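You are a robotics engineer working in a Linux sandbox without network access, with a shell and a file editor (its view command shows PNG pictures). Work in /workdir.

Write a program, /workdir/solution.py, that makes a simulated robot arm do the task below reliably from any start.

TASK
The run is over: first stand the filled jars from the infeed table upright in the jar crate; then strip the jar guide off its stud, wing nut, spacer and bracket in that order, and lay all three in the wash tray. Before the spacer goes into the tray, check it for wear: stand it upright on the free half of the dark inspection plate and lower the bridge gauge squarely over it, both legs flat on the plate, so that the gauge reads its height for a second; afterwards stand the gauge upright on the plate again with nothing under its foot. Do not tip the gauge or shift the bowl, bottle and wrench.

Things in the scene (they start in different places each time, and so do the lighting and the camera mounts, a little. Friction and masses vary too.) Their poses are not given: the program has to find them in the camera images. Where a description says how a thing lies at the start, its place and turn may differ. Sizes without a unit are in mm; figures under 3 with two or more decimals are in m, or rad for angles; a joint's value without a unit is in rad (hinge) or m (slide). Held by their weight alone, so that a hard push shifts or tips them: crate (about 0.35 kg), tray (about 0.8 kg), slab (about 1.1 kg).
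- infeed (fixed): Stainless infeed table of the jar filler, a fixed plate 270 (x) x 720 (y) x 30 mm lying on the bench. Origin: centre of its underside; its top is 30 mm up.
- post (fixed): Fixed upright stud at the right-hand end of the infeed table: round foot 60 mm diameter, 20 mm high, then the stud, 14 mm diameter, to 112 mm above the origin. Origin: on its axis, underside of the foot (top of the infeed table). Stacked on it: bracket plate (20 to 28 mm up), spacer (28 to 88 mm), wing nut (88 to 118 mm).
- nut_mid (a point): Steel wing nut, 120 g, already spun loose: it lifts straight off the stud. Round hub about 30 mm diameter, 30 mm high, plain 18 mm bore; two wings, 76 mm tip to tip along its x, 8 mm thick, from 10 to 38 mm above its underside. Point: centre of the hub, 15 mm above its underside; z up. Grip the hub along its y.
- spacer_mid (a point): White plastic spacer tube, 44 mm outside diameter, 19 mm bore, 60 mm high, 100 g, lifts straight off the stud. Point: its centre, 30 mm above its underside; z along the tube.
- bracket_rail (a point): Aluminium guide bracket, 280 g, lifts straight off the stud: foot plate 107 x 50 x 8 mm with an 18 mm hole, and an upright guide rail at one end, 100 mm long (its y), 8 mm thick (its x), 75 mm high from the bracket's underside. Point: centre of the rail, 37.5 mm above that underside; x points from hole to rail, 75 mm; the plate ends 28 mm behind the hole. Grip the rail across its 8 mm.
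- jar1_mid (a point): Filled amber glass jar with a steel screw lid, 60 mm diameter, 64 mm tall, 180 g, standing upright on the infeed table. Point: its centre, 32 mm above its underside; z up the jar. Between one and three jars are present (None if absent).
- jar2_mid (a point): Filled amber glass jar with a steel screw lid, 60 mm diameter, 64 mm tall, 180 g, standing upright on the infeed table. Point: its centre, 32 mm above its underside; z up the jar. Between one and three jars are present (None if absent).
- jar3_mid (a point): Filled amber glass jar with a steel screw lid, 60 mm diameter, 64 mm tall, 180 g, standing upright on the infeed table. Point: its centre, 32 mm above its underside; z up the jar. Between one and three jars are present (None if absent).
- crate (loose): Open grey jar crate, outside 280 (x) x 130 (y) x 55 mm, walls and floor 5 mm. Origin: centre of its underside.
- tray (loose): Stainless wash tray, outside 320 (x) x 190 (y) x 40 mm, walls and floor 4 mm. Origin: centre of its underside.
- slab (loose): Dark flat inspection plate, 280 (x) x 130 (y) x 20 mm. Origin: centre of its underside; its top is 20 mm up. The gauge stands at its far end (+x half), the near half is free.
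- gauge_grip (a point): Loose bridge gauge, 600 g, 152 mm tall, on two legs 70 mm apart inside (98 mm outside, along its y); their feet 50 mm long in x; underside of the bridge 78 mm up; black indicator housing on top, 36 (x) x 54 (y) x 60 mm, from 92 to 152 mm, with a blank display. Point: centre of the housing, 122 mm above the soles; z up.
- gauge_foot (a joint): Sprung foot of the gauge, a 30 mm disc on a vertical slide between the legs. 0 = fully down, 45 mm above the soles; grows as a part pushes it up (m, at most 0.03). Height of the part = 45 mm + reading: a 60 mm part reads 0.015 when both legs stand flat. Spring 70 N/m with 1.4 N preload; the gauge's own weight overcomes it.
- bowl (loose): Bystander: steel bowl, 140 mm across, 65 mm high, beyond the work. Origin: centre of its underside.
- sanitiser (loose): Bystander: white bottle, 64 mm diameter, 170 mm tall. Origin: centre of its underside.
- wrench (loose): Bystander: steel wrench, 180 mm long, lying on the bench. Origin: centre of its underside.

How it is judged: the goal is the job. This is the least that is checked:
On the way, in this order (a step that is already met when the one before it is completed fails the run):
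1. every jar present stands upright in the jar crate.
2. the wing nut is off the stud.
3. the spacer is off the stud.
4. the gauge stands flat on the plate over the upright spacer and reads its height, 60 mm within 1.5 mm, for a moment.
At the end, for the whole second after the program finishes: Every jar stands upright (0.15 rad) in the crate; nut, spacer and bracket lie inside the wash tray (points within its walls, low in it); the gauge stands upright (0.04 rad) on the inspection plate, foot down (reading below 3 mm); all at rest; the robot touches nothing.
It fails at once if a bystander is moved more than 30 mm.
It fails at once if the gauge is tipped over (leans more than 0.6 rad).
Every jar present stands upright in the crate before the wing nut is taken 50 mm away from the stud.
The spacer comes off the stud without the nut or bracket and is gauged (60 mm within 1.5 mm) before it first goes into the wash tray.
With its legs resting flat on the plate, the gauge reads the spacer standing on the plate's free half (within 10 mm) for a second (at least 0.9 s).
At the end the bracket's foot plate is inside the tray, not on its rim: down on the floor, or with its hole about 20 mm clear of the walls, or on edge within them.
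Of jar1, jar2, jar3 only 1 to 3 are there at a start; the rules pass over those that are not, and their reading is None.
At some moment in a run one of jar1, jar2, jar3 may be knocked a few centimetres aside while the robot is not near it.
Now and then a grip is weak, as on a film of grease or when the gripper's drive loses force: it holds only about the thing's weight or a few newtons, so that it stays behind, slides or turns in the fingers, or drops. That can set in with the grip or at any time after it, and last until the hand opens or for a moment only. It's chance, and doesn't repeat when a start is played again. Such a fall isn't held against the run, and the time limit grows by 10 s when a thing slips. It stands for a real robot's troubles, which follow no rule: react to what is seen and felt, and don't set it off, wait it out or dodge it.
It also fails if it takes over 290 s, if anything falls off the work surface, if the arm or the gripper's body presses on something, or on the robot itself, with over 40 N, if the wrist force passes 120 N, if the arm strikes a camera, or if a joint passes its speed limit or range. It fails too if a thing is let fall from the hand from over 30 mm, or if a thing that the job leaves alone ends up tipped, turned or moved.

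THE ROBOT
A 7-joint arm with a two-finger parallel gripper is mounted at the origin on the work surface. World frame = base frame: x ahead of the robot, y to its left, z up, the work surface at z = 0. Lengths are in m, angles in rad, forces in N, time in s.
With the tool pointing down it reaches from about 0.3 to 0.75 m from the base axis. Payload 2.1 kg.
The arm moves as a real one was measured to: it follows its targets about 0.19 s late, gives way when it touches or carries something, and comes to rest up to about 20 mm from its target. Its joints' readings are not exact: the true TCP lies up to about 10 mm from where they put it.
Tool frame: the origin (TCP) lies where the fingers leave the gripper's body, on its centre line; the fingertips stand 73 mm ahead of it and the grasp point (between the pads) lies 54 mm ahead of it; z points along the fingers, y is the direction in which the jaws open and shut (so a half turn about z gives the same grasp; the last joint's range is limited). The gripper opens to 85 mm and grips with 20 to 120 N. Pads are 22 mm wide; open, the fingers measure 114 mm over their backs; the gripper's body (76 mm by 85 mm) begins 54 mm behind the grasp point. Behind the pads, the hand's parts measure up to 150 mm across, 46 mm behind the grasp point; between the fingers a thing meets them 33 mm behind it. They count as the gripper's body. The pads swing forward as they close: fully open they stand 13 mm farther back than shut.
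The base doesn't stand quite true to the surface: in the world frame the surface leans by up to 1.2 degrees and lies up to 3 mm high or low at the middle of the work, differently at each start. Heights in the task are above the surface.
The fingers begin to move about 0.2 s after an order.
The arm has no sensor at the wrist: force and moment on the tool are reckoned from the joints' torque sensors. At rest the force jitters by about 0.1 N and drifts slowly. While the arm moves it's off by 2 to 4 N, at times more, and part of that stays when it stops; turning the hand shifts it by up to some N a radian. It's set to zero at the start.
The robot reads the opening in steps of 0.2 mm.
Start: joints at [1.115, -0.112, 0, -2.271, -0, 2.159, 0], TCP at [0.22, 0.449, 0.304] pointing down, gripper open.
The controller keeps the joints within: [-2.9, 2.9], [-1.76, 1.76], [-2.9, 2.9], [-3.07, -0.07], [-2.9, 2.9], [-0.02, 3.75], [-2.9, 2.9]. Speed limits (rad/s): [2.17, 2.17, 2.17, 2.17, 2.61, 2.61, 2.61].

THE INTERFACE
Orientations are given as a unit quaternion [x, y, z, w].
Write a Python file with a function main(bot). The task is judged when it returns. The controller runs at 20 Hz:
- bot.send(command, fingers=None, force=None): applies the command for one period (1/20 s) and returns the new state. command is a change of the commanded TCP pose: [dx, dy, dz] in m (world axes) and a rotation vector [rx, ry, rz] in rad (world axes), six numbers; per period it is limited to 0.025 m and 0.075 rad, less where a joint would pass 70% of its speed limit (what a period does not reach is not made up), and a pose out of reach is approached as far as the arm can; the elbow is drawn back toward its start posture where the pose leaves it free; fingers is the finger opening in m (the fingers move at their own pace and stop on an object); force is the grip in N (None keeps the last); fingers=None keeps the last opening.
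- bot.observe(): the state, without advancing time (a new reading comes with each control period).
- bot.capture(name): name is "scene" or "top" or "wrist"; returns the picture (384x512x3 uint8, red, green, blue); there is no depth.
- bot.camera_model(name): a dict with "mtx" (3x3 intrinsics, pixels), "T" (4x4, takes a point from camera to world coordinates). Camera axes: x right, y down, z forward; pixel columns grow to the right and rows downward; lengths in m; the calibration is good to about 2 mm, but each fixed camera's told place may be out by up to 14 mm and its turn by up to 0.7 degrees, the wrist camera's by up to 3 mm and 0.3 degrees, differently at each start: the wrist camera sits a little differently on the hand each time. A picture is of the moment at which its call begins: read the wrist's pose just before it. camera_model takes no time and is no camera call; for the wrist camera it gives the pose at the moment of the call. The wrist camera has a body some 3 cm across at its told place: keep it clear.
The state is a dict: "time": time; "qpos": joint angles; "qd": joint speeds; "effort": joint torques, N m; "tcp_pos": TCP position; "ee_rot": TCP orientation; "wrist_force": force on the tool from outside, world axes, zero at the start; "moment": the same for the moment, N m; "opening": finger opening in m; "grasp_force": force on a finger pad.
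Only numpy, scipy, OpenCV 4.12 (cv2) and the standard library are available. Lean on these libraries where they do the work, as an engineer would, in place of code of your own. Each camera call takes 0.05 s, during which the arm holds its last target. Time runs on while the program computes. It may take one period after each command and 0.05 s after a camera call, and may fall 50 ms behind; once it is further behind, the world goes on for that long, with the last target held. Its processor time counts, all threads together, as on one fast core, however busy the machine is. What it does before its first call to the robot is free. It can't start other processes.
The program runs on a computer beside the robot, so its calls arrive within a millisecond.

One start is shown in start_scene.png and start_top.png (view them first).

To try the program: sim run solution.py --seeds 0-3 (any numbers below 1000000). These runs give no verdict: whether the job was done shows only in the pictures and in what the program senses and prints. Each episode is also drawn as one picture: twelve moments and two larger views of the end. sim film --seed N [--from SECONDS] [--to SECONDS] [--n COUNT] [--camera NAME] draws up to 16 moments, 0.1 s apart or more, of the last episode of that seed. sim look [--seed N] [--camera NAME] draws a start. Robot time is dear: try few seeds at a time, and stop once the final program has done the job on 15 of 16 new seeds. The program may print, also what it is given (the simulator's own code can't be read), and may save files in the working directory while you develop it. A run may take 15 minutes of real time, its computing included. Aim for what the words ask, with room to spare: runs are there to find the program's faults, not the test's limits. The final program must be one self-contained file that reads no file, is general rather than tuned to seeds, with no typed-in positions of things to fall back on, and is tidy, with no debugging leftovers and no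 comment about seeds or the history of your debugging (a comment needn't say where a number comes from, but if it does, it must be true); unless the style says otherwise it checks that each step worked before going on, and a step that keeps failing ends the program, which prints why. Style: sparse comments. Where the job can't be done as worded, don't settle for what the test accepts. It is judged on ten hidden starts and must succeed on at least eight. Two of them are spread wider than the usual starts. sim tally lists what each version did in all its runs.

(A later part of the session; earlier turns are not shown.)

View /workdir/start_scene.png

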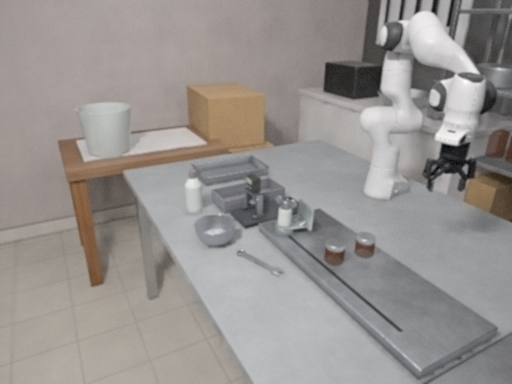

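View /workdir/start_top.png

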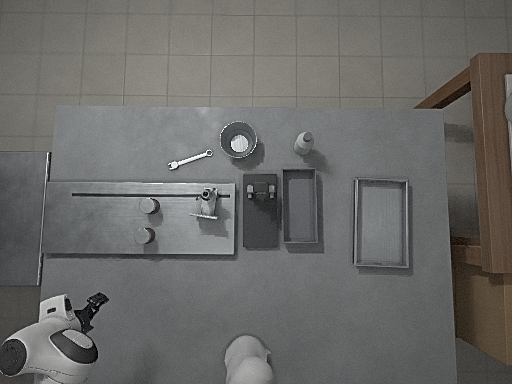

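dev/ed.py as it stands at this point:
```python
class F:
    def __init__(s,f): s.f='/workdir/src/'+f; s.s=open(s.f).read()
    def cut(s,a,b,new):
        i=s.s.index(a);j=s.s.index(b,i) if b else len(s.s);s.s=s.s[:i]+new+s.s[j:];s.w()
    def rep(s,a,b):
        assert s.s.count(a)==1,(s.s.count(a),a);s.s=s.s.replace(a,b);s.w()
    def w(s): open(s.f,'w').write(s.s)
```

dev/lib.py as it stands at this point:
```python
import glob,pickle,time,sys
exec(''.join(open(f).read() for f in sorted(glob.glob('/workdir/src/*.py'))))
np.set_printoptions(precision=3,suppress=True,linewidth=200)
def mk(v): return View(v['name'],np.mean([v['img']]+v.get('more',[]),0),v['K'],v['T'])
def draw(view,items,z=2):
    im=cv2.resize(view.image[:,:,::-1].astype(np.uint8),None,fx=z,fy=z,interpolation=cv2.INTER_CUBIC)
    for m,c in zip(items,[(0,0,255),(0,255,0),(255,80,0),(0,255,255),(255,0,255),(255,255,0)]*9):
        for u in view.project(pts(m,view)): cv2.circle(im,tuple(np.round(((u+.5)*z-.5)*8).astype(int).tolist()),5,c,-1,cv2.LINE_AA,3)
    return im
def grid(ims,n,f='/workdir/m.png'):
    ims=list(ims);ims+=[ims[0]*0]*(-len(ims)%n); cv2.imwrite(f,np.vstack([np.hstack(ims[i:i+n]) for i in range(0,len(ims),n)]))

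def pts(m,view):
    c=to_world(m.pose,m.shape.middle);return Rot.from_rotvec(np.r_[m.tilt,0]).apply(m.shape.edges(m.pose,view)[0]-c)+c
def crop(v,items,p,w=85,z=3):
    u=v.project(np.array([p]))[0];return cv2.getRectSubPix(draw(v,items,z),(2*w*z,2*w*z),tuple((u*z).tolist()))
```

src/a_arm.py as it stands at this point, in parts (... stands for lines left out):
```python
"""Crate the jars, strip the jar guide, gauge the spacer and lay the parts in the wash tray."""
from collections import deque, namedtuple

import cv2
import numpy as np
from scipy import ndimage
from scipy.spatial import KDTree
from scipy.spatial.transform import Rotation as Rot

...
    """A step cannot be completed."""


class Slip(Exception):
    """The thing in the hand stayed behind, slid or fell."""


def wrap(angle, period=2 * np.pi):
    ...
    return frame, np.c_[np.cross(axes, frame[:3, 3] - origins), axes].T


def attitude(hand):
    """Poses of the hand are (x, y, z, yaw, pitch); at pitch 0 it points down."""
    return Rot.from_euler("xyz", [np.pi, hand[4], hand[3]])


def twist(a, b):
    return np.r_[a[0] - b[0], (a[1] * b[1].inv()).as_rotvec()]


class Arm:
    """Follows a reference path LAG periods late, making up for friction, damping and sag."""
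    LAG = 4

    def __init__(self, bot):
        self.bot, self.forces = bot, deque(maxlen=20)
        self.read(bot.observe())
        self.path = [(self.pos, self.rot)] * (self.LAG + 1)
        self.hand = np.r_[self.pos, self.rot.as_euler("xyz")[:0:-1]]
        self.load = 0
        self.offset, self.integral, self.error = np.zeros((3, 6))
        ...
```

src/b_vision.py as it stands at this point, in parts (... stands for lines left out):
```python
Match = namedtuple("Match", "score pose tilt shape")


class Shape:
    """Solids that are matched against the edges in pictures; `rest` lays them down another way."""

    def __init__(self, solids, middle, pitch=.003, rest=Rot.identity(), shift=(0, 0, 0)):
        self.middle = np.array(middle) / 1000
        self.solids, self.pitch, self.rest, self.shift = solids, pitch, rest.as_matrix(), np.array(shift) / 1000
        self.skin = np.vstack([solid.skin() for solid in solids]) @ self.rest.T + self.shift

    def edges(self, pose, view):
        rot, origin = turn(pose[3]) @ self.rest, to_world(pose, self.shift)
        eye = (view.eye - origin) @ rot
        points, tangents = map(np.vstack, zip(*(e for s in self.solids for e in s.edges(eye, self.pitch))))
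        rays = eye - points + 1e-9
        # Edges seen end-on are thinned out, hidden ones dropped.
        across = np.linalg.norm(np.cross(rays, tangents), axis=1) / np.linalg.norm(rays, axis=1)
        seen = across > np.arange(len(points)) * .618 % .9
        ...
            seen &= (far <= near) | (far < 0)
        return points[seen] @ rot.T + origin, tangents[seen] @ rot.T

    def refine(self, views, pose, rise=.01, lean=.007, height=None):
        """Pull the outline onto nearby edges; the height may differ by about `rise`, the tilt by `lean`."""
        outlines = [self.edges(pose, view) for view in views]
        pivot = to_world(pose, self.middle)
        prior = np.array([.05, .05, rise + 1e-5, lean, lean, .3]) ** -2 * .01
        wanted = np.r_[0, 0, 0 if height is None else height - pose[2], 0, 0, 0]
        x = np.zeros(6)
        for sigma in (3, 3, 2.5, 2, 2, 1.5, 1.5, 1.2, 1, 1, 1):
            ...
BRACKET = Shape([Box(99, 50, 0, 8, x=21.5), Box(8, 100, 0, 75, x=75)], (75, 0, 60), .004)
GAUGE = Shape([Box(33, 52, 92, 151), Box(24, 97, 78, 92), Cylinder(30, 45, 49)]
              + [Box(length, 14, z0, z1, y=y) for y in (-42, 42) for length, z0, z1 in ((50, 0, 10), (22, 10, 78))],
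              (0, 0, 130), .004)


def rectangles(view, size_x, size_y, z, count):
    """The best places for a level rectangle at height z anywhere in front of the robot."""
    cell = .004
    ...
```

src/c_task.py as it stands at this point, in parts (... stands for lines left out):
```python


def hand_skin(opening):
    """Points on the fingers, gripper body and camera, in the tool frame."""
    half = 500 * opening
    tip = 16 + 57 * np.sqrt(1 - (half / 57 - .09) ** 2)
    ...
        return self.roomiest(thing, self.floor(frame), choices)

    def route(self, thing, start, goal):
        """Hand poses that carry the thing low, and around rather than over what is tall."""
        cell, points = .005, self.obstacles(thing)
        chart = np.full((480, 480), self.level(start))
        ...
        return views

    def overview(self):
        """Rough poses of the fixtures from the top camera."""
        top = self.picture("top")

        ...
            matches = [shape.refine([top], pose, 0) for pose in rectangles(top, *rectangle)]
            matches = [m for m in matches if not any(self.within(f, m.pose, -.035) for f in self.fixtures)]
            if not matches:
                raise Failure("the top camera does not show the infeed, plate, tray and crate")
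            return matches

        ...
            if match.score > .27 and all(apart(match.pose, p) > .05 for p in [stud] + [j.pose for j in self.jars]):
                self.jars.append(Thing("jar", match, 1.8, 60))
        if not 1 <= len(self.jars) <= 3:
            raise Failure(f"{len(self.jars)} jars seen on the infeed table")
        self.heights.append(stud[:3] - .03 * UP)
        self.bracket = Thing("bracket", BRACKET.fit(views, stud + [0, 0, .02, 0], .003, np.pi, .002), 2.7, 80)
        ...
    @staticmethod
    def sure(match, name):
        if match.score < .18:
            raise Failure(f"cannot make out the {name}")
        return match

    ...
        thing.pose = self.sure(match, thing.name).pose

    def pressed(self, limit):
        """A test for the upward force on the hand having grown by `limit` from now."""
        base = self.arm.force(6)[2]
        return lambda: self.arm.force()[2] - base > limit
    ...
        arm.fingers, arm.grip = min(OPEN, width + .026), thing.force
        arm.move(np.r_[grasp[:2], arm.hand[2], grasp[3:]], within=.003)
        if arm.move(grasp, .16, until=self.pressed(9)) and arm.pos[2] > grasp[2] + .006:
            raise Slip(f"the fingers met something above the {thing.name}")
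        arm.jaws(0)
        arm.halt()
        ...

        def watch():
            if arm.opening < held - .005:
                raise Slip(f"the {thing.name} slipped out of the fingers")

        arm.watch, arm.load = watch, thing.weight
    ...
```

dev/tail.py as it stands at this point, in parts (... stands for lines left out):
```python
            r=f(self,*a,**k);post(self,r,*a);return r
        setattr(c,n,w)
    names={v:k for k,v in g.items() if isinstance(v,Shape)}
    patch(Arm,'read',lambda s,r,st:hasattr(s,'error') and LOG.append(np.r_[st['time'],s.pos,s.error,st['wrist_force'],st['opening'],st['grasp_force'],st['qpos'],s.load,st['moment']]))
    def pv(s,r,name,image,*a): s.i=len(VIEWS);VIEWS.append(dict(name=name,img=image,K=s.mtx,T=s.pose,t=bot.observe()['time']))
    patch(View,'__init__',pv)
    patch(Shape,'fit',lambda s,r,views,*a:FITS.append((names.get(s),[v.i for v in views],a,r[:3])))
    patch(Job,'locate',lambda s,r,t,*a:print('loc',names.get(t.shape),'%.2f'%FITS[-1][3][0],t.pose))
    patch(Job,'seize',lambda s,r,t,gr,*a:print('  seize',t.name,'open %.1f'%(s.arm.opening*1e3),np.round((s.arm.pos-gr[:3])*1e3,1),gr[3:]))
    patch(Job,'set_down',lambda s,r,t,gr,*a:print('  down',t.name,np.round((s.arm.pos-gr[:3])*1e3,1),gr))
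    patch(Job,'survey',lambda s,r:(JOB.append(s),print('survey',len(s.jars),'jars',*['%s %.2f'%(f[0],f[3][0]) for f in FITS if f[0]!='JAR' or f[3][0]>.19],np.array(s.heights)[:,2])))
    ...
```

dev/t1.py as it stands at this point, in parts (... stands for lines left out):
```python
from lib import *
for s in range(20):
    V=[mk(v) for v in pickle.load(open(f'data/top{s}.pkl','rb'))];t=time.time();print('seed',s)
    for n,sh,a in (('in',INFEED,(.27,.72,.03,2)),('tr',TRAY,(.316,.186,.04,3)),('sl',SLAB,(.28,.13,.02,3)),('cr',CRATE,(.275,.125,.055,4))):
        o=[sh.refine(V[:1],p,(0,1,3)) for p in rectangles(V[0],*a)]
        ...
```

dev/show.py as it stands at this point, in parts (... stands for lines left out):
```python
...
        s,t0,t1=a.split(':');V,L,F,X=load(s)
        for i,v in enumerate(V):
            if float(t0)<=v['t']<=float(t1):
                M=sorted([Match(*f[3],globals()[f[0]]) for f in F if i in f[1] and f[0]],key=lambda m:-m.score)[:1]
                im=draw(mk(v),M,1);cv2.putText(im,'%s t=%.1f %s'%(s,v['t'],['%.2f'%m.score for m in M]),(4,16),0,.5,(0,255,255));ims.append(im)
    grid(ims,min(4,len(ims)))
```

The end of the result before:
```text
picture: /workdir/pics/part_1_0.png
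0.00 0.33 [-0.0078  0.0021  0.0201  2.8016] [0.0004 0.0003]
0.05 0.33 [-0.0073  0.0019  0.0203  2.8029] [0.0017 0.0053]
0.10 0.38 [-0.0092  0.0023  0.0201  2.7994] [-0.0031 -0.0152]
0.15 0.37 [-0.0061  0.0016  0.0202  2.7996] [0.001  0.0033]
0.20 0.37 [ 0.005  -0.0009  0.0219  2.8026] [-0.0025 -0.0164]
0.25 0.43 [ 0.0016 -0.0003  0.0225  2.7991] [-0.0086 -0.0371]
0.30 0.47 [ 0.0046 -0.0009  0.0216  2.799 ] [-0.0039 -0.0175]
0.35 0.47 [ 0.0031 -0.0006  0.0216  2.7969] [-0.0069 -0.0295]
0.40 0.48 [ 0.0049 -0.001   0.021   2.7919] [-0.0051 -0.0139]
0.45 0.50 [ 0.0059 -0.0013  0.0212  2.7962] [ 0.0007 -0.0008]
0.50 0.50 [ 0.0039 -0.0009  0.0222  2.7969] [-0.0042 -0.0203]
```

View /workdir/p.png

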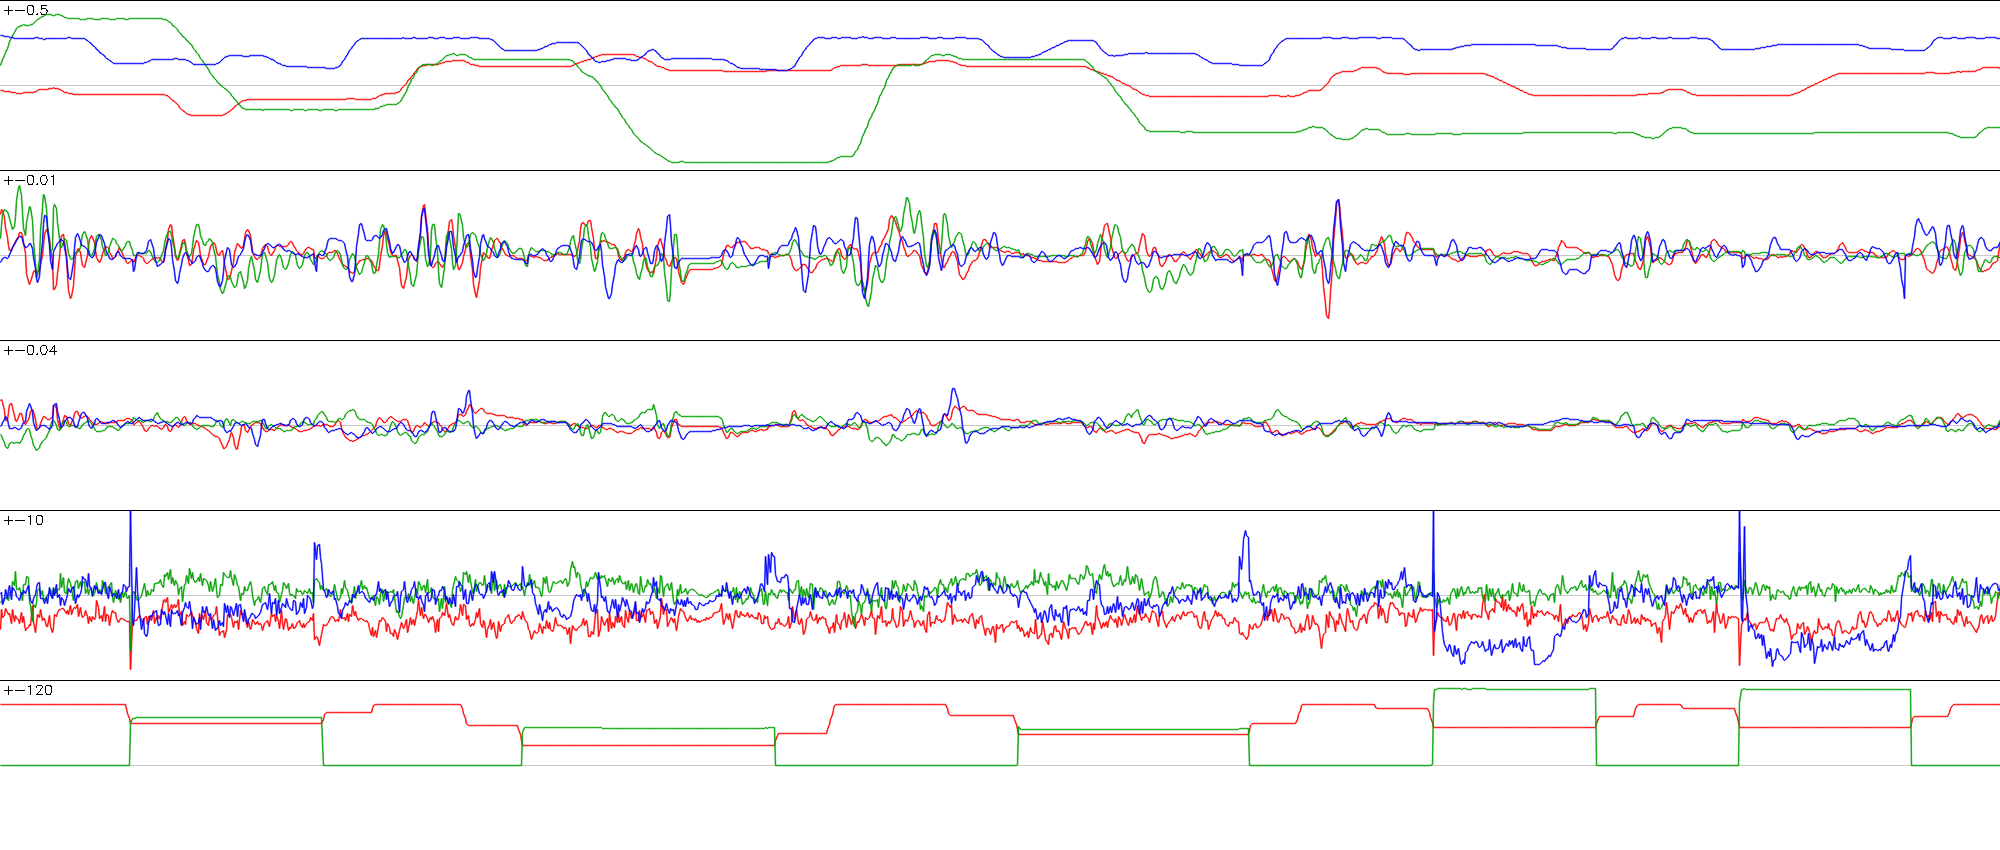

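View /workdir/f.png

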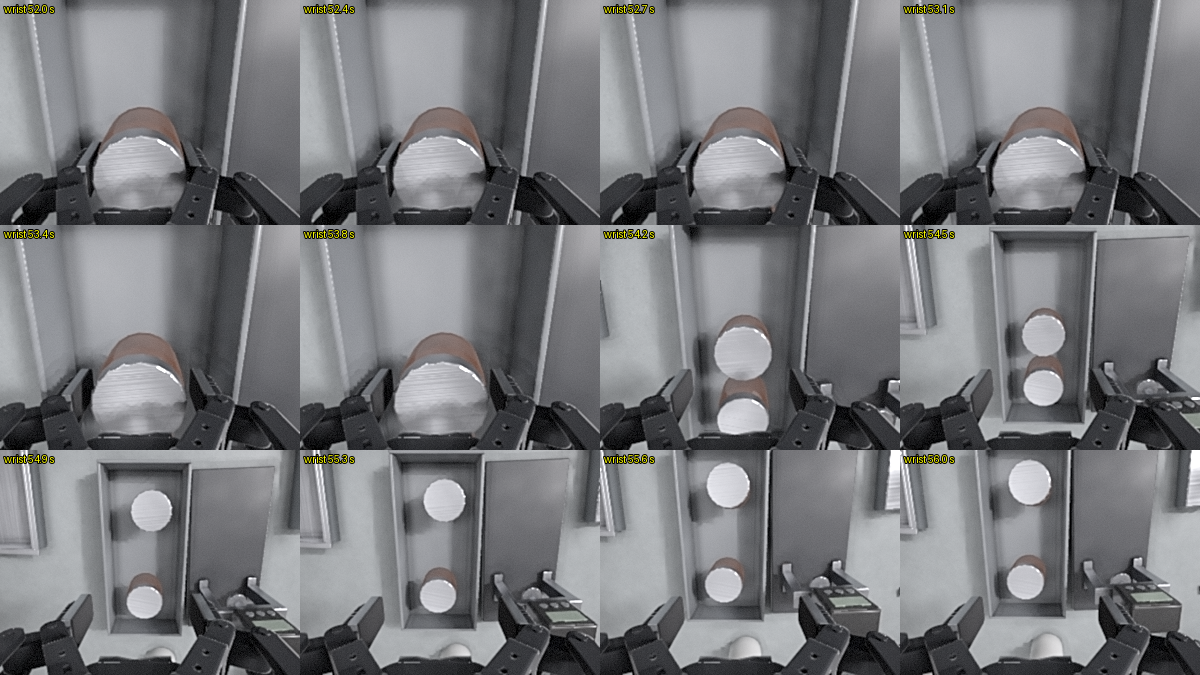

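```bash
cd /workdir; python3 - <<'E'
import sys;sys.path.insert(0,'dev')
from ed import F
a=F('a_arm.py')
a.cut('def attitude','def twist','''def attitude(hand):
    """Poses of the hand are (x, y, z, yaw, pitch, roll); with no pitch or roll it points down."""
    return Rot.from_euler("ZYX", hand[3:] + [0, 0, np.pi])


def hand_pose(pos, rot):
    return np.r_[pos, wrap(rot.as_euler("ZYX") - [0, 0, np.pi])]


def backed(hand, distance):
    return np.r_[hand[:3] - distance * attitude(hand).apply(UP), hand[3:]]


def raised(pose, height):
    return pose + height * np.eye(len(pose))[2]


''')
a.rep('np.r_[self.pos, self.rot.as_euler("xyz")[:0:-1]]','hand_pose(self.pos, self.rot)')
a.cut('    def rise','    def halt','')
a.rep('''class Slip(Exception):
    """The thing in the hand stayed behind, slid or fell."""
''','''class Lost(Exception):
    """The thing is not, or no longer, in the hand."""


class Blocked(Exception):
    """The thing in the hand has run into something."""
''')
v=F('b_vision.py')
v.cut('class Shape:','    def edges(self, pose, view)','''class Shape:
    """Solids that are matched against the edges in pictures."""

    def __init__(self, solids, middle, pitch, rest=np.eye(3), shift=np.zeros(3)):
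        self.solids, self.pitch, self.rest, self.shift = solids, pitch, rest, shift
        self.middle = rest @ middle / 1000 + shift
        self.skin = np.vstack([solid.skin() for solid in solids]) @ rest.T + shift

    def tipped(self, axes, angles, pivot, height, middle=None):
        """The shape turned about the point `pivot` up its axis, which comes to lie at `height`."""
        rest = Rot.from_euler(axes, angles).as_matrix()
        return Shape(self.solids, middle or 1000 * pivot * UP, self.pitch, rest, height * UP - pivot * rest[:, 2])

''')
v.cut('    def fit(','    def scan','''    def fit(self, views, guess, reach, swing=0, rise=.008, tries=6, floor=None):
        """Search `reach` sideways, `swing` in yaw and `rise` in height; `floor` gives heights, NaN where taken."""
        stride = 3 * np.linalg.norm(views[0].eye - to_world(guess, self.middle)) / views[0].mtx[0, 0]
        yaws, *axes = (np.linspace(-r, r, 2 * round(r / s) + 1) if r > s / 2 else np.zeros(1) for r, s in (
            (swing, 1.5 * stride / apart(self.skin, [0, 0]).max()), (reach, stride), (reach, stride), (rise, 4 * stride)))
        shifts = lattice(*axes)
        if floor:
            shifts[..., 2] += floor(shifts + guess[:3]) - guess[2]
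        free, shifts = np.isfinite(shifts[..., 2]), np.nan_to_num(shifts)
        scores = free * np.array([sum(v.support(*self.edges(guess + [0, 0, 0, yaw], v), shifts.reshape(-1, 3))
                                      for v in views).reshape(free.shape) for yaw in yaws])
        starts = [guess + np.r_[shifts[tuple(i[1:])], yaws[i[0]]] for i in peaks(scores, 3, tries)]
        return best(self.refine(views, start, rise, start[2] if floor else guess[2]) for start in starts)

''')
v.rep('rise=.01, lean=.007, height=None):','rise, height):')
v.rep('the height may differ by about `rise`, the tilt by `lean`.','it may tilt a little and leave `height` by about `rise`.')
v.rep('lean, lean, .3]','.007, .007, .3]');v.rep('0 if height is None else height','height')
v.rep('def rectangles','''JAR_LYING = JAR.tipped("y", np.pi / 2, .032, .03)
SPACER_LYING = SPACER.tipped("y", np.pi / 2, .03, .022)
NUT_TOPPLED = [NUT.tipped("xy", angles, .015, height) for angles, height in
               (((np.pi / 2, .3), .015), ((np.pi / 2, -.3), .015), ((2.5, 0), .021))]
BRACKET_ON_RAIL = BRACKET.tipped("y", np.pi / 2, .004, .079)
BRACKET_ON_EDGE = [BRACKET.tipped("xy", (side * np.pi / 2, -.24), .0375, .031, (75, 0, 37.5)) for side in (-1, 1)]
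TOPPLED = {JAR: [JAR_LYING], SPACER: [SPACER_LYING], NUT: NUT_TOPPLED, GAUGE: [],
           BRACKET: [BRACKET_ON_RAIL, *BRACKET_ON_EDGE]}
# Freed of nut and spacer, the bracket tips over the edge of the stud's foot.
LEANING = {BRACKET.tipped("y", lean, .004, .03 * np.tan(lean) + .004, (75, 0, 60)): lean
           for lean in np.arange(0, .5, .07)}


def rectangles''')
v.rep("(0, 0, 130), .004)\n\n\nJAR_L","(0, 0, 130), .004)\nJAR_L")
E
cat > src/c_task.py <<'E'

# ---------------------------------------------------------------- planning

OPEN, REACH, CRUISE = .085, .745, .275
STEREO = ((.035, .03), (.01, -.03))
# Half length, half width and height of the surface that each fixture offers.
FLOORS = {INFEED: (.135, .36, .03), SLAB: (.14, .065, .02), CRATE: (.135, .06, .005), TRAY: (.156, .091, .004)}
Grip = namedtuple("Grip", "width pos rot")
Grasp = namedtuple("Grasp", "hand width room")


def grips(width, point, depth, yaws=(0,), lean=0):
    """Grips in a shape's frame, the TCP `depth` behind a point."""
    tilt = Rot.from_euler("y", lean)
    return [Grip(width, point + depth * tilt.apply(UP), tilt * Rot.from_euler("xz", [np.pi, yaw + half_turn]))
            for yaw in yaws for half_turn in (0, np.pi)]


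ANY_YAW, CROSSWISE = np.arange(20) * np.pi / 20, [np.pi / 2]
GRIPS = {
    JAR: grips(.06, .064 * UP, .032, ANY_YAW),
    SPACER: grips(.044, .06 * UP, .034, ANY_YAW),
    NUT: grips(.03, .015 * UP, .064),
    BRACKET: grips(.008, BRACKET.middle, .051, CROSSWISE),
    GAUGE: grips(.054, .152 * UP, .032),
    JAR_LYING: grips(.06, .03 * UP, .057) + grips(.064, .03 * UP, .06, CROSSWISE),
    SPACER_LYING: grips(.044, .022 * UP, .057) + grips(.06, .022 * UP, .057, CROSSWISE),
    BRACKET_ON_RAIL: grips(.008, .107 * UP, .032, CROSSWISE),
    **{shape: grips(.036, .015 * UP, .063) for shape in NUT_TOPPLED},
    **{shape: grips(.008, shape.middle, .085, CROSSWISE, -.24) for shape in BRACKET_ON_EDGE},
    **{shape: grips(.008, shape.middle, .051, CROSSWISE, lean) for shape, lean in LEANING.items()},
}
# Slanted grips from which a lying cylinder can be swung upright.
RIGHTING = {shape: [grip for lean in (.8, .55) for grip in grips(width, shape.middle + [x, 0, 0], depth, lean=lean)]
            for shape, width, x, depth in ((JAR_LYING, .06, .016, .059), (SPACER_LYING, .044, .012, .061))}


class Thing:
    def __init__(self, name, shape, pose, weight=0, force=0):
        self.name, self.pose, self.weight, self.force = name, pose, weight, force
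        self.upright = self.shape = shape
        self.fell = False

    def skin(self):
        return to_world(self.pose, self.shape.skin)

    def middle(self):
        return to_world(self.pose, self.shape.middle)


@cache
def hand_skin(opening):
    """Points on the fingers, gripper body and camera, in the tool frame."""
    half = 500 * min(opening, OPEN)
    tip = 16 + 57 * np.sqrt(1 - (half / 57 - .09) ** 2)
    solids = [Box(76, 85, -10, 0), Box(40, 126 + half / 2, 5, 18), Box(36, 36, -88, -52, x=-69, y=-7)]
    for side in (-1, 1):
        solids += [Box(22, 14, tip - 30, tip, y=side * (half + 7)), Box(30, 26, 18, tip - 33, y=side * (half + 13))]
    return np.vstack([solid.skin() for solid in solids])[::3]


def strain(hand):
    """How far a hand pose lies outside the arm's comfortable range."""
    wrist = backed(hand, TOOL_LENGTH)
    radius, wound = np.hypot(*wrist[:2]), abs(hand[3] - np.arctan2(wrist[1], wrist[0]))
    return max(0, radius - REACH, .28 - radius) + .2 * max(0, wound - 2.3)


def righted(thing, hand):
    """Hand poses that swing a held, tipped thing upright, and the thing as it is then."""
    shape = thing.shape
    lift = .006 if shape in LEANING else .07
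    pivot = raised(thing.pose, shape.shift[2] if shape in LEANING else shape.middle[2])
    tipping = turn(pivot[3]) @ Rot.from_matrix(shape.rest).as_rotvec()
    path = []
    for share in np.linspace(0, 1, 7):
        swing = Rot.from_rotvec(-share * tipping)
        path.append(hand_pose(pivot[:3] + lift * UP + swing.apply(hand[:3] - pivot[:3]), swing * attitude(hand)))
    base = pivot[:3] + lift * UP + swing.apply(to_world(thing.pose, shape.shift) - pivot[:3])
    return path, Thing(thing.name, thing.upright, np.r_[base, pivot[3]])


class Cell:
    """What is known of the work cell, and the plans that follow from it."""

    def __init__(self):
        self.fixtures, self.things, self.heights, self.plane = {}, [], [], np.zeros(3)

    def note_height(self, x, y, z):
        self.heights.append((1, x - .5, y, z))
        rows = np.vstack([self.heights, np.diag([.1, .2, .2, 0])])
        self.plane = np.linalg.lstsq(rows[:, :3], rows[:, 3], rcond=None)[0]

    def level(self, points):
        return self.plane[0] + (points[..., :2] - [.5, 0]) @ self.plane[1:]

    def within(self, fixture, points, margin=0):
        local = to_local(self.fixtures[fixture], points)
        return (np.abs(local[..., :2]) < np.subtract(FLOORS[fixture][:2], margin)).all(-1)

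    def floor(self, points):
        return self.level(points) + np.max([FLOORS[f][2] * self.within(f, points) for f in FLOORS], 0)

    def on_stud(self, thing):
        return thing.upright in (NUT, SPACER, BRACKET) and apart(thing.pose, self.fixtures[POST]) < .015

    def obstacles(self, but):
        return np.vstack([to_world(pose, shape.skin) for shape, pose in self.fixtures.items()]
                         + [thing.skin() for thing in self.things if thing is not but])

    def roomiest(self, thing, floor, choices, enough):
        """Of (cost, hand, width, points in the tool frame), the one with the best clearance less cost."""
        points = self.obstacles(thing)
        tree = KDTree(points[points[:, 2] > floor + .012])
        merit, chosen = -np.inf, None
        for cost, hand, width, skin in sorted(choices, key=lambda choice: choice[0]):
            if enough - cost <= merit:
                break
            gaps = tree.query(attitude(hand).apply(skin) + hand[:3], distance_upper_bound=enough)[0]
            room = min(enough, gaps.min())
            value = room - cost - 5 * max(0, .006 - room) - 1e-4 * np.sum(gaps < .005)
            if value > merit:
                merit, chosen = value, Grasp(hand, width, room)
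        return chosen

    def grasp(self, thing, table=GRIPS):
        choices = []
        for grip in table[thing.shape]:
            hand = hand_pose(to_world(thing.pose, grip.pos), Rot.from_euler("z", thing.pose[3]) * grip.rot)
            choices.append((.003 * abs(hand[3] + .2) + strain(hand), hand, grip.width, hand_skin(grip.width + .026)))
        return self.roomiest(thing, thing.pose[2], choices, .02)

    def berth(self, thing, held, grasp, fixture, wish):
        """Where on a fixture's free floor to put the thing, near `wish` (x, y, yaw or None in its frame)."""
        frame, start = self.fixtures[fixture], grasp.hand
        load = attitude(start).inv().apply(held.skin()[::3] - start[:3])
        skin = np.vstack([load, hand_skin(grasp.width + .012)])
        offsets = lattice(np.arange(-.24, .25, .008), np.arange(-.12, .13, .008), [0]).reshape(-1, 3)
        centre = to_world(frame, [*wish[:2], 0])
        places, bearing = centre + offsets @ turn(frame[3]).T, np.arctan2(centre[1], centre[0])
        if abs(start[4]) > .5:
            yaw = bearing + np.copysign(np.pi / 2, start[3] - bearing)
        else:
            yaw = frame[3] if wish[2] is None else start[3] + frame[3] + wish[2] - held.pose[3]
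            yaw = bearing + wrap(yaw - bearing, np.pi)
        outline = attitude(np.r_[centre, yaw, start[4:]]).apply(load)
        outline = outline[ConvexHull(outline[:, :2]).vertices]
        places = places[self.within(fixture, places[:, None] + outline, .006).all(1)]
        places[:, 2] = self.floor(places) + start[2] - held.pose[2]
        costs = .1 * apart(places, centre) + np.maximum(0, apart(places, [0, 0]) - REACH)
        choices = [(cost, np.r_[place, yaw, start[4:]], grasp.width, skin) for cost, place in zip(costs, places)]
        return self.roomiest(thing, self.floor(centre), choices, .014)

    def route(self, thing, held, grasp, goal):
        """Hand poses that carry the thing low, and around rather than over what is tall."""
        cell, start = .005, grasp.hand
        # Jars may have been knocked anywhere in the crate.
        points = np.vstack([self.obstacles(thing), to_world(self.fixtures[CRATE], Box(270, 120, 68, 69).skin())])
        chart = np.full((480, 480), self.level(start))
        np.maximum.at(chart, tuple((points[:, :2] / cell + 240).astype(int).T), points[:, 2])
        chart = cv2.dilate(chart, cv2.getStructuringElement(cv2.MORPH_ELLIPSE, (11, 11)))
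        body = to_local(start, np.vstack([held.skin(), attitude(start).apply(hand_skin(grasp.width)) + start[:3]])[::5])
        options = []
        for lane in [None, *np.arange(.3, .7, .04)]:
            for shares in ((0, 1), (.25, 1), (0, .75), (.25, .75)):
                corners = np.array([start[:2], *([lane, start[1] + (goal[1] - start[1]) * share]
                                                 for share in shares if lane), goal[:2]])
                run = np.r_[0, np.cumsum(apart(corners[1:], corners[:-1]) + 1e-6)]
                u = np.linspace(0, 1, int(run[-1] / .01) + 2)
                x, y = (np.interp(u * run[-1], run, axis) for axis in corners.T)
                yaw = start[3] + u * (goal[3] - start[3])
                swept = ((x + 1j * y)[:, None] + np.outer(np.exp(1j * yaw), body @ [1, 1j, 0])) / cell + 240 + 240j
                z = (chart[swept.real.astype(int), swept.imag.astype(int)] - body[:, 2]).max(1) + .025
                z = ndimage.maximum_filter1d(ndimage.grey_closing(z, 15), 5)
                poses = np.c_[x, y, z, yaw, np.tile(start[4:], (len(u), 1))]
                options.append((run[-1] + 3 * z.max() + 8 * z.mean(), poses))
        return min(options, key=lambda option: option[0])[1]


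# ---------------------------------------------------------------- looking

class Observer(Cell):
    def __init__(self, bot):
        super().__init__()
        self.bot, self.arm = bot, Arm(bot)
        self.home, self.top = self.arm.hand, self.picture("top")
        self.jars = []
        self.nut = self.spacer = self.bracket = self.gauge = None

    def picture(self, name):
        model = self.bot.camera_model(name)
        pose = model["T"]
        if name == "wrist":
            q = self.bot.observe()["qpos"]
            pose = kinematics(q + JOINT_BIAS)[0] @ np.linalg.inv(kinematics(q)[0]) @ pose
        return View(name, self.bot.capture(name), model["mtx"], pose)

    def look(self, point, offsets=STEREO, height=CRUISE):
        views = []
        for offset in sorted(offsets, key=lambda offset: apart(point[:2] + offset, self.arm.hand)):
            xy = point[:2] + offset
            xy *= np.clip(np.hypot(*xy), .3, REACH - .4 * (height - CRUISE)) / np.hypot(*xy)
            self.arm.fingers = OPEN
            self.arm.move(np.r_[xy, self.level(xy) + height, 0, 0, 0], .4, within=.003)
            views.append(self.picture("wrist"))
        return views

    @staticmethod
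    def sure(match, name):
        if match.score < .2:
            raise Failure(f"cannot make out the {name}")
        return match.pose

    def overview(self):
        """Rough poses of the fixtures from the top camera."""
        def candidates(shape, *rectangle):
            matches = [shape.refine([self.top], pose, 0, 0) for pose in rectangles(self.top, *rectangle)]
            matches = [m for m in matches if not any(self.within(f, m.pose, -.035) for f in self.fixtures)]
            if not matches:
                raise Failure("the top camera does not show the infeed, plate, tray and crate")
            return matches

        near_half = lattice(np.linspace(-.11, 0, 8), np.linspace(-.04, .04, 6), [.02]).reshape(-1, 3)
        self.fixtures[INFEED] = best(candidates(INFEED, .27, .72, .03, 3)).pose
        self.fixtures[SLAB] = max(candidates(SLAB, .28, .13, .02, 8), key=lambda m: m.score - np.log(
            np.percentile(self.top.colour(to_world(m.pose, near_half)), 75))).pose
        self.fixtures[TRAY] = best(candidates(TRAY, .325, .195, .04, 6)).pose
        self.fixtures[CRATE] = best(candidates(CRATE, .275, .125, .055, 10)).pose

    def survey_infeed(self):
        stations = (.22, .06, -.1, -.26)
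        sweep = [self.look(to_world(self.fixtures[INFEED], [0, y, 0]), [(.02, 0)], .35)[0] for y in stations]
        infeed = self.fixtures[INFEED] = self.sure(INFEED.fit(sweep, self.fixtures[INFEED], .045, .03, .005), "infeed")

        def table(y):
            places = lattice(np.arange(-.135, .135, .003), np.arange(y - .12, y + .12, .003), [.03])
            return to_world(infeed, places[:, :, 0])

        sightings = [match for view, y in zip(sweep, stations) for match in JAR.scan([view], table(y), 4)]
        stack = best(STACK.scan(sweep[-1:], table(stations[-1]), 5))
        views = self.look(stack.pose, STEREO + ((.05, -.04),))
        stud = self.fixtures[POST] = self.sure(STACK.fit(views, stack.pose, .015, rise=.012), "jar guide")
        self.note_height(*raised(stud[:3], -.03))
        for match in sorted(sightings, key=lambda m: -m.score):
            if match.score > .35 and all(apart(match.pose, p) > .05 for p in [stud] + [j.pose for j in self.jars]):
                self.jars.append(Thing("jar", JAR, match.pose, 1.8, 60))
        if not 1 <= len(self.jars) <= 3:
            raise Failure(f"{len(self.jars)} jars seen on the infeed table")
        self.nut = Thing("wing nut", NUT, NUT.fit(views, raised(stud, .088), .003, np.pi / 2, .002).pose, 1.2, 50)
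        self.spacer = Thing("spacer", SPACER, raised(stud, .028), 1, 50)
        self.bracket = Thing("bracket", BRACKET, BRACKET.fit(views, raised(stud, .02), .003, np.pi, .002).pose, 2.7, 80)
        self.things += [*self.jars, self.nut, self.spacer, self.bracket]

    def survey(self):
        self.overview()
        self.survey_infeed()
        names = {SLAB: "plate", CRATE: "crate", TRAY: "tray"}
        for shape in sorted(names, key=lambda shape: -self.fixtures[shape][1]):
            views = self.look(self.fixtures[shape], ((-.02, .04), (-.005, -.04)), .34)
            pose = self.fixtures[shape] = self.sure(shape.fit(views, self.fixtures[shape], .06, .07, .012), names[shape])
            self.note_height(*pose[:3])
            if shape is SLAB:
                match = GAUGE.fit(views, np.r_[to_world(pose, [.07, 0, .02]), pose[3]], .04, .4, .003)
                self.gauge = Thing("gauge", GAUGE, self.sure(match, "gauge"), 5.9, 90)
                self.things.append(self.gauge)

    def match(self, thing, views, point, reach, anyhow):
        """The best fit near a point, lying as the thing last did or, with `anyhow`, in any way."""
        taken = [other.middle() for other in self.things if other is not thing] + [self.fixtures[POST]]

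        def floor(points):
            return np.where(np.min([apart(points, p) for p in taken], 0) < .03, np.nan, self.floor(points))

        def swing(shape):
            return 0 if shape in (JAR, SPACER) else np.pi if anyhow else .3

        matches, on_stud = [], self.on_stud(thing)
        if on_stud:
            seat = raised(self.fixtures[POST], {NUT: .088, SPACER: .028, BRACKET: .02}[thing.upright])
            seat[3] = thing.pose[3]
            for shape in LEANING if thing is self.bracket else [thing.upright]:
                matches.append(shape.fit(views, seat, .004, min(swing(shape), 1.6), .001, 3))
                if anyhow and thing is self.bracket:
                    matches.append(shape.fit(views, raised(seat, .04), .003, .4, .04, 3))
        if anyhow or not on_stud:
            guess = np.r_[point[:2], self.floor(point), thing.pose[3]]
            for shape in [thing.upright, *TOPPLED[thing.upright]] if anyhow else [thing.shape]:
                matches.append(shape.fit(views, guess, reach, swing(shape), .001, 8,
                                         self.floor if thing is self.gauge else floor))
        return best(matches)

    def newcomers(self, thing):
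        """Places where the top camera shows something new that is not accounted for."""
        self.arm.move(self.home, .4, within=.003)
        now, before = (np.linalg.norm(view.field, axis=2) for view in (self.picture("top"), self.top))
        fresh = cv2.GaussianBlur(np.maximum(now - cv2.dilate(before, np.ones((3, 3))) - .15, 0), (0, 0), 6)
        places = self.top.ground(peaks(fresh, 25, 25)[:, ::-1], .04)
        return [p for p in places if .25 < np.hypot(*p[:2]) < .8 and p[0] > .15 and apart(p, self.home) > .15
                and all(apart(p, other.middle()) > .05 for other in self.things if other is not thing)][:3]

    def search(self, thing):
        """Yields (match, views) from ever wider searches."""
        def around(point):
            views = self.look(point, ((.01, .035), (-.005, -.035)), .32)
            match = self.match(thing, views, point, .06 if thing is self.gauge else .11, True)
            views = self.look(to_world(match.pose, match.shape.middle))
            return self.match(thing, views, match.pose, .025, True), views

        if not thing.fell:
            views = self.look(thing.middle())
            yield self.match(thing, views, thing.pose, .02, False), views
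            if thing.shape is JAR:
                yield self.match(thing, views, thing.pose, .09, False), views
        yield around(thing.pose)
        print(f"searching for the {thing.name}")
        yield from map(around, self.newcomers(thing))

    def locate(self, thing):
        found = []
        for match, views in self.search(thing):
            found.append((match, views))
            if match.score > (.25 if thing is self.nut else .33):
                break
        match, views = max(found, key=lambda pair: pair[0].score)
        thing.pose, thing.shape, thing.fell = self.sure(match, thing.name), match.shape, False
        if thing.shape is JAR_LYING:
            ends = to_world(thing.pose, lattice([-.026, .026], np.linspace(-.01, .01, 9), [.058])[:, :, 0])
            bottom, lid = sum(view.colour(ends).mean(1) for view in views)
            if lid[0] / lid[2] > bottom[0] / bottom[2]:
                thing.pose[3] += np.pi
        self.track_jars(views, thing)

    def track_jars(self, views, but=None):
        """Follow the standing jars in view, in case one was knocked."""
        for jar in self.jars:
            if jar is not but and jar.shape is JAR and all(
                    sample(view.valid, view.project(jar.skin())).mean() > .7 for view in views):
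                for reach in (.006, .09):
                    match = self.match(jar, views, jar.pose, reach, False)
                    if match.score > .35:
                        jar.pose = match.pose
                        break


# ---------------------------------------------------------------- the job

class Job(Observer):
    def pressed(self, limit):
        """A test for the upward force on the hand having grown by `limit` from now."""
        base = self.arm.force(6)[2]
        return lambda: self.arm.force()[2] - base > limit

    def seize(self, thing, grasp):
        arm, hand = self.arm, grasp.hand
        near = backed(hand, .06)
        arm.fingers, arm.grip = min(OPEN, grasp.width + .026), thing.force
        arm.move(np.r_[near[:2], arm.hand[2], hand[3:]], within=.003)
        if arm.move([near, hand], .16, until=self.pressed(9)) and arm.pos[2] > hand[2] + .006:
            raise Lost(f"the fingers met something above the {thing.name}")
        arm.jaws(0)
        arm.halt()
        if abs(arm.opening - grasp.width) > (.012 if thing.shape in NUT_TOPPLED else .005):
            raise Lost(f"the fingers closed to {1000 * arm.opening:.0f} mm on the {thing.name}")

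    def guard(self, thing, trail):
        """A check for every period of a carry; `trail` gathers the hand's poses while the grip is whole."""
        arm = self.arm
        opening, force, squeeze = arm.opening, arm.force(), deque(maxlen=12)

        def watch():
            squeeze.append(arm.state["grasp_force"])
            if arm.opening > opening - .003 and squeeze[-1] > .1:
                trail.append(hand_pose(arm.pos, arm.rot))
            if arm.opening < .0025 or max(squeeze) < .1:
                raise Lost(f"the {thing.name} slipped out of the fingers")
            if np.linalg.norm(arm.force() - force) > 25:
                raise Blocked(f"the {thing.name} is snagged")
        return watch

    def set_down(self, thing, goal):
        """Lower until the thing stands on something; returns how far above the goal that is."""
        arm = self.arm
        arm.wait(.15)
        integral = arm.integral[2]
        struck, touched = self.pressed(6 + thing.weight / 2), self.pressed(3.5 + thing.weight / 2)
        if arm.hand[2] > goal[2] + .01:
            arm.move(raised(goal, .01), .1, within=.003, until=struck)
        arm.move(raised(goal, -.012), .025, within=0, until=touched)
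        arm.integral[2] = integral
        return arm.pos[2] - goal[2]

    def let_go(self, width):
        arm = self.arm
        arm.watch, arm.load = None, 0
        arm.halt()
        arm.jaws(min(OPEN, max(width, arm.opening) + .014) if arm.opening > .0025 else 0)
        clear = backed(arm.hand, .05)
        arm.move([clear, raised(clear, max(0, self.level(clear) + CRUISE - clear[2]))], .25, within=0)

    def transfer(self, thing, held, grasp, swing, route, goal, speed):
        """Pick up, carry and set down; leaves the thing's pose at the best guess of where it went."""
        arm, trail, start = self.arm, [], ([grasp.hand] + swing)[-1]

        def left_at(hand):
            thing.pose = np.r_[to_world(hand, to_local(start, held.pose)), held.pose[3] + hand[3] - start[3]]
            thing.shape = held.shape

        try:
            self.seize(thing, grasp)
            arm.watch, arm.load = self.guard(thing, trail), thing.weight
            slack = arm.hand - grasp.hand
            if swing:
                arm.move(swing + slack, .1, within=.003)
            arm.move(raised(arm.hand, route[0][2] - arm.hand[2]), .08 if self.on_stud(thing) else speed / 2, .003)
            arm.move(route, speed)
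            if self.set_down(thing, goal) > .04:
                raise Blocked(f"the place for the {thing.name} is taken")
            left_at(arm.hand)
        except Lost as trouble:
            print(trouble)
            thing.fell = True
            if trail:
                left_at(trail[-1])
        except Blocked as trouble:
            print(trouble)
            thing.fell, arm.watch = True, None
            arm.halt()
            way_back = [hand for hand in trail[::-1] if np.linalg.norm(hand[:3] - trail[0][:3]) > .02]
            arm.move([arm.hand, *way_back], speed / 2)
            self.set_down(thing, trail[0])
        self.let_go(grasp.width)

    def carry(self, thing, fixture, wish, grasp=None):
        """With a grasp given, or off the stud, a tipped thing is swung upright on the way."""
        swing, held, tipped = [], thing, grasp or thing.shape in LEANING
        grasp = start = grasp or self.grasp(thing)
        if tipped:
            swing, held = righted(thing, grasp.hand)
            start = grasp._replace(hand=swing[-1])
        goal = self.berth(thing, held, start, fixture, wish).hand
        self.transfer(thing, held, grasp, swing, self.route(thing, held, start, goal), goal, .25)

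    def stand_up(self, thing):
        """Stand a lying cylinder on the free part of the infeed; if it lies awkwardly, first lay it there."""
        grasp = self.grasp(thing, RIGHTING)
        handy = grasp.room > .004 and max(map(strain, righted(thing, grasp.hand)[0])) < .02
        self.carry(thing, INFEED, (-.05, .03, np.pi / 2), grasp if handy else None)

    def deliver(self, thing, fixture, wish, near=np.inf):
        """Repeat until the thing is seen on the fixture, within `near` of the wished place."""
        for attempt in range(7):
            self.locate(thing)
            toppled = thing.shape in RIGHTING and fixture is not TRAY
            if (not toppled and self.within(fixture, thing.skin(), -.004).all()
                    and apart(to_local(self.fixtures[fixture], thing.pose), wish[:2]) < near):
                return
            if attempt == 6:
                raise Failure(f"the {thing.name} is still not in its place after {attempt} tries")
            if toppled:
                self.stand_up(thing)
                continue
            self.carry(thing, fixture, wish)
            if fixture is CRATE and thing.fell:
                self.tidy_crate(thing)

    def slot(self, jar):
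        """The crate is filled from the far end."""
        return -.085 + .076 * self.jars[::-1].index(jar), 0, None

    def tidy_crate(self, jar, look=True):
        """Put back any jar that was knocked into this jar's slot."""
        crate = self.fixtures[CRATE]
        for other in self.jars[:self.jars.index(jar)]:
            if look:
                self.locate(other)
            if apart(to_local(crate, other.pose), self.slot(jar)[:2]) < .06:
                self.deliver(other, CRATE, self.slot(other), .02)

    def crate_jars(self):
        self.jars.sort(key=lambda jar: jar.pose[0] + jar.pose[1])
        for jar in self.jars:
            self.tidy_crate(jar, look=False)
            self.deliver(jar, CRATE, self.slot(jar))
        for jar in self.jars[:-1]:
            self.deliver(jar, CRATE, self.slot(jar))

    def shift_gauge(self, point, near):
        """Repeat until the gauge is seen standing free within `near` of a point on the plate."""
        gauge, slab = self.gauge, self.fixtures[SLAB]
        for _ in range(5):
            grasp = self.grasp(gauge)
            start = grasp.hand
            goal = np.r_[point[:2], start[2] + self.level(point) - self.level(start), slab[3], 0, 0]
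            # Square up before the legs pass the spacer.
            midway = np.r_[to_world(goal, to_local(goal, start) * [.5, 0, 0]), goal[3:]]
            route = [raised(hand, .045) for hand in (start, midway, goal)]
            self.transfer(gauge, gauge, grasp, [], route, goal, .09)
            self.locate(gauge)
            if apart(gauge.pose, point) < near and self.within(SLAB, gauge.skin()).all():
                return
        raise Failure("the gauge does not come to stand where it should")

    def gauge_spacer(self):
        for _ in range(3):
            self.deliver(self.spacer, SLAB, (-.065, 0, None), .01)
            self.locate(self.gauge)
            self.shift_gauge(self.spacer.pose, .008)
            read_at = self.gauge.pose
            self.shift_gauge(to_world(self.fixtures[SLAB], [.07, 0, 0]), .025)
            self.locate(self.spacer)
            if self.spacer.shape is SPACER and apart(self.spacer.pose, read_at) < .01:
                return
        raise Failure("the spacer does not stay under the gauge")

    def run(self):
        self.survey()
        self.crate_jars()
        self.deliver(self.nut, TRAY, (.06, .04, 0))
        self.gauge_spacer()
        self.deliver(self.spacer, TRAY, (.04, -.04, None))
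        self.deliver(self.bracket, TRAY, (-.12, 0, np.pi))


def main(bot):
    try:
        Job(bot).run()
        print("job done")
    except Failure as failure:
        print("stopped:", failure)
E
sed -i 's/^from scipy.spatial import KDTree/from scipy.spatial import ConvexHull, KDTree/; s/^from collections import deque, namedtuple/&\nfrom functools import cache/' src/a_arm.py
python3 - <<'E'
s=open('/workdir/dev/tail.py').read()
s=s.replace("    patch(Arm,'read'","    names.update({v:'list(%s)[%d]'%(n,i) for n in ('LEANING','NUT_TOPPLED','BRACKET_ON_EDGE') for i,v in enumerate(g[n])});LAST=[0]\n    sure=Observer.sure;Observer.sure=staticmethod(lambda m,n:(LAST.append(m.score),sure(m,n))[1])\n    patch(Arm,'read'")
s=s.replace("FITS[-1][3][0],t.pose","LAST[-1],t.pose").replace("(s.arm.pos-gr[:3])*1e3,1),gr[3:])","(s.arm.pos-gr.hand[:3])*1e3,1),gr.hand[3:],'room %.3f'%gr.room)").replace("[:,2])","[:,3])")
open('/workdir/dev/tail.py','w').write(s)
E
sed -i 's/globals()\[f\[0\]\]/eval(f[0])/' dev/show.py
cat > dev/t1.py <<'E'
from lib import *
from multiprocessing import Pool
def job(s):
    v=pickle.load(open(f'data/top{s}.pkl','rb'))[0];v.pop('more');o=Observer.__new__(Observer);Cell.__init__(o);o.top=mk(v);o.overview()
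    return draw(o.top,[Match(0,p,[0,0],sh) for sh,p in o.fixtures.items()],1)[90:300,20:450]
grid(Pool(4).map(job,range(20)),4)
E
python3 dev/t1.py
```

View /workdir/m.png

```text
Traceback (most recent call last):
  File "/workdir/dev/t1.py", line 1, in <module>
    from lib import *
  File "/workdir/dev/lib.py", line 2, in <module>
    exec(''.join(open(f).read() for f in sorted(glob.glob('/workdir/src/*.py'))))
    ~~~~^^^^^^^^^^^^^^^^^^^^^^^^^^^^^^^^^^^^^^^^^^^^^^^^^^^^^^^^^^^^^^^^^^^^^^^^^
  File "<string>", line 413, in <module>
TypeError: Shape.__init__() missing 1 required positional argument: 'pitch'
```

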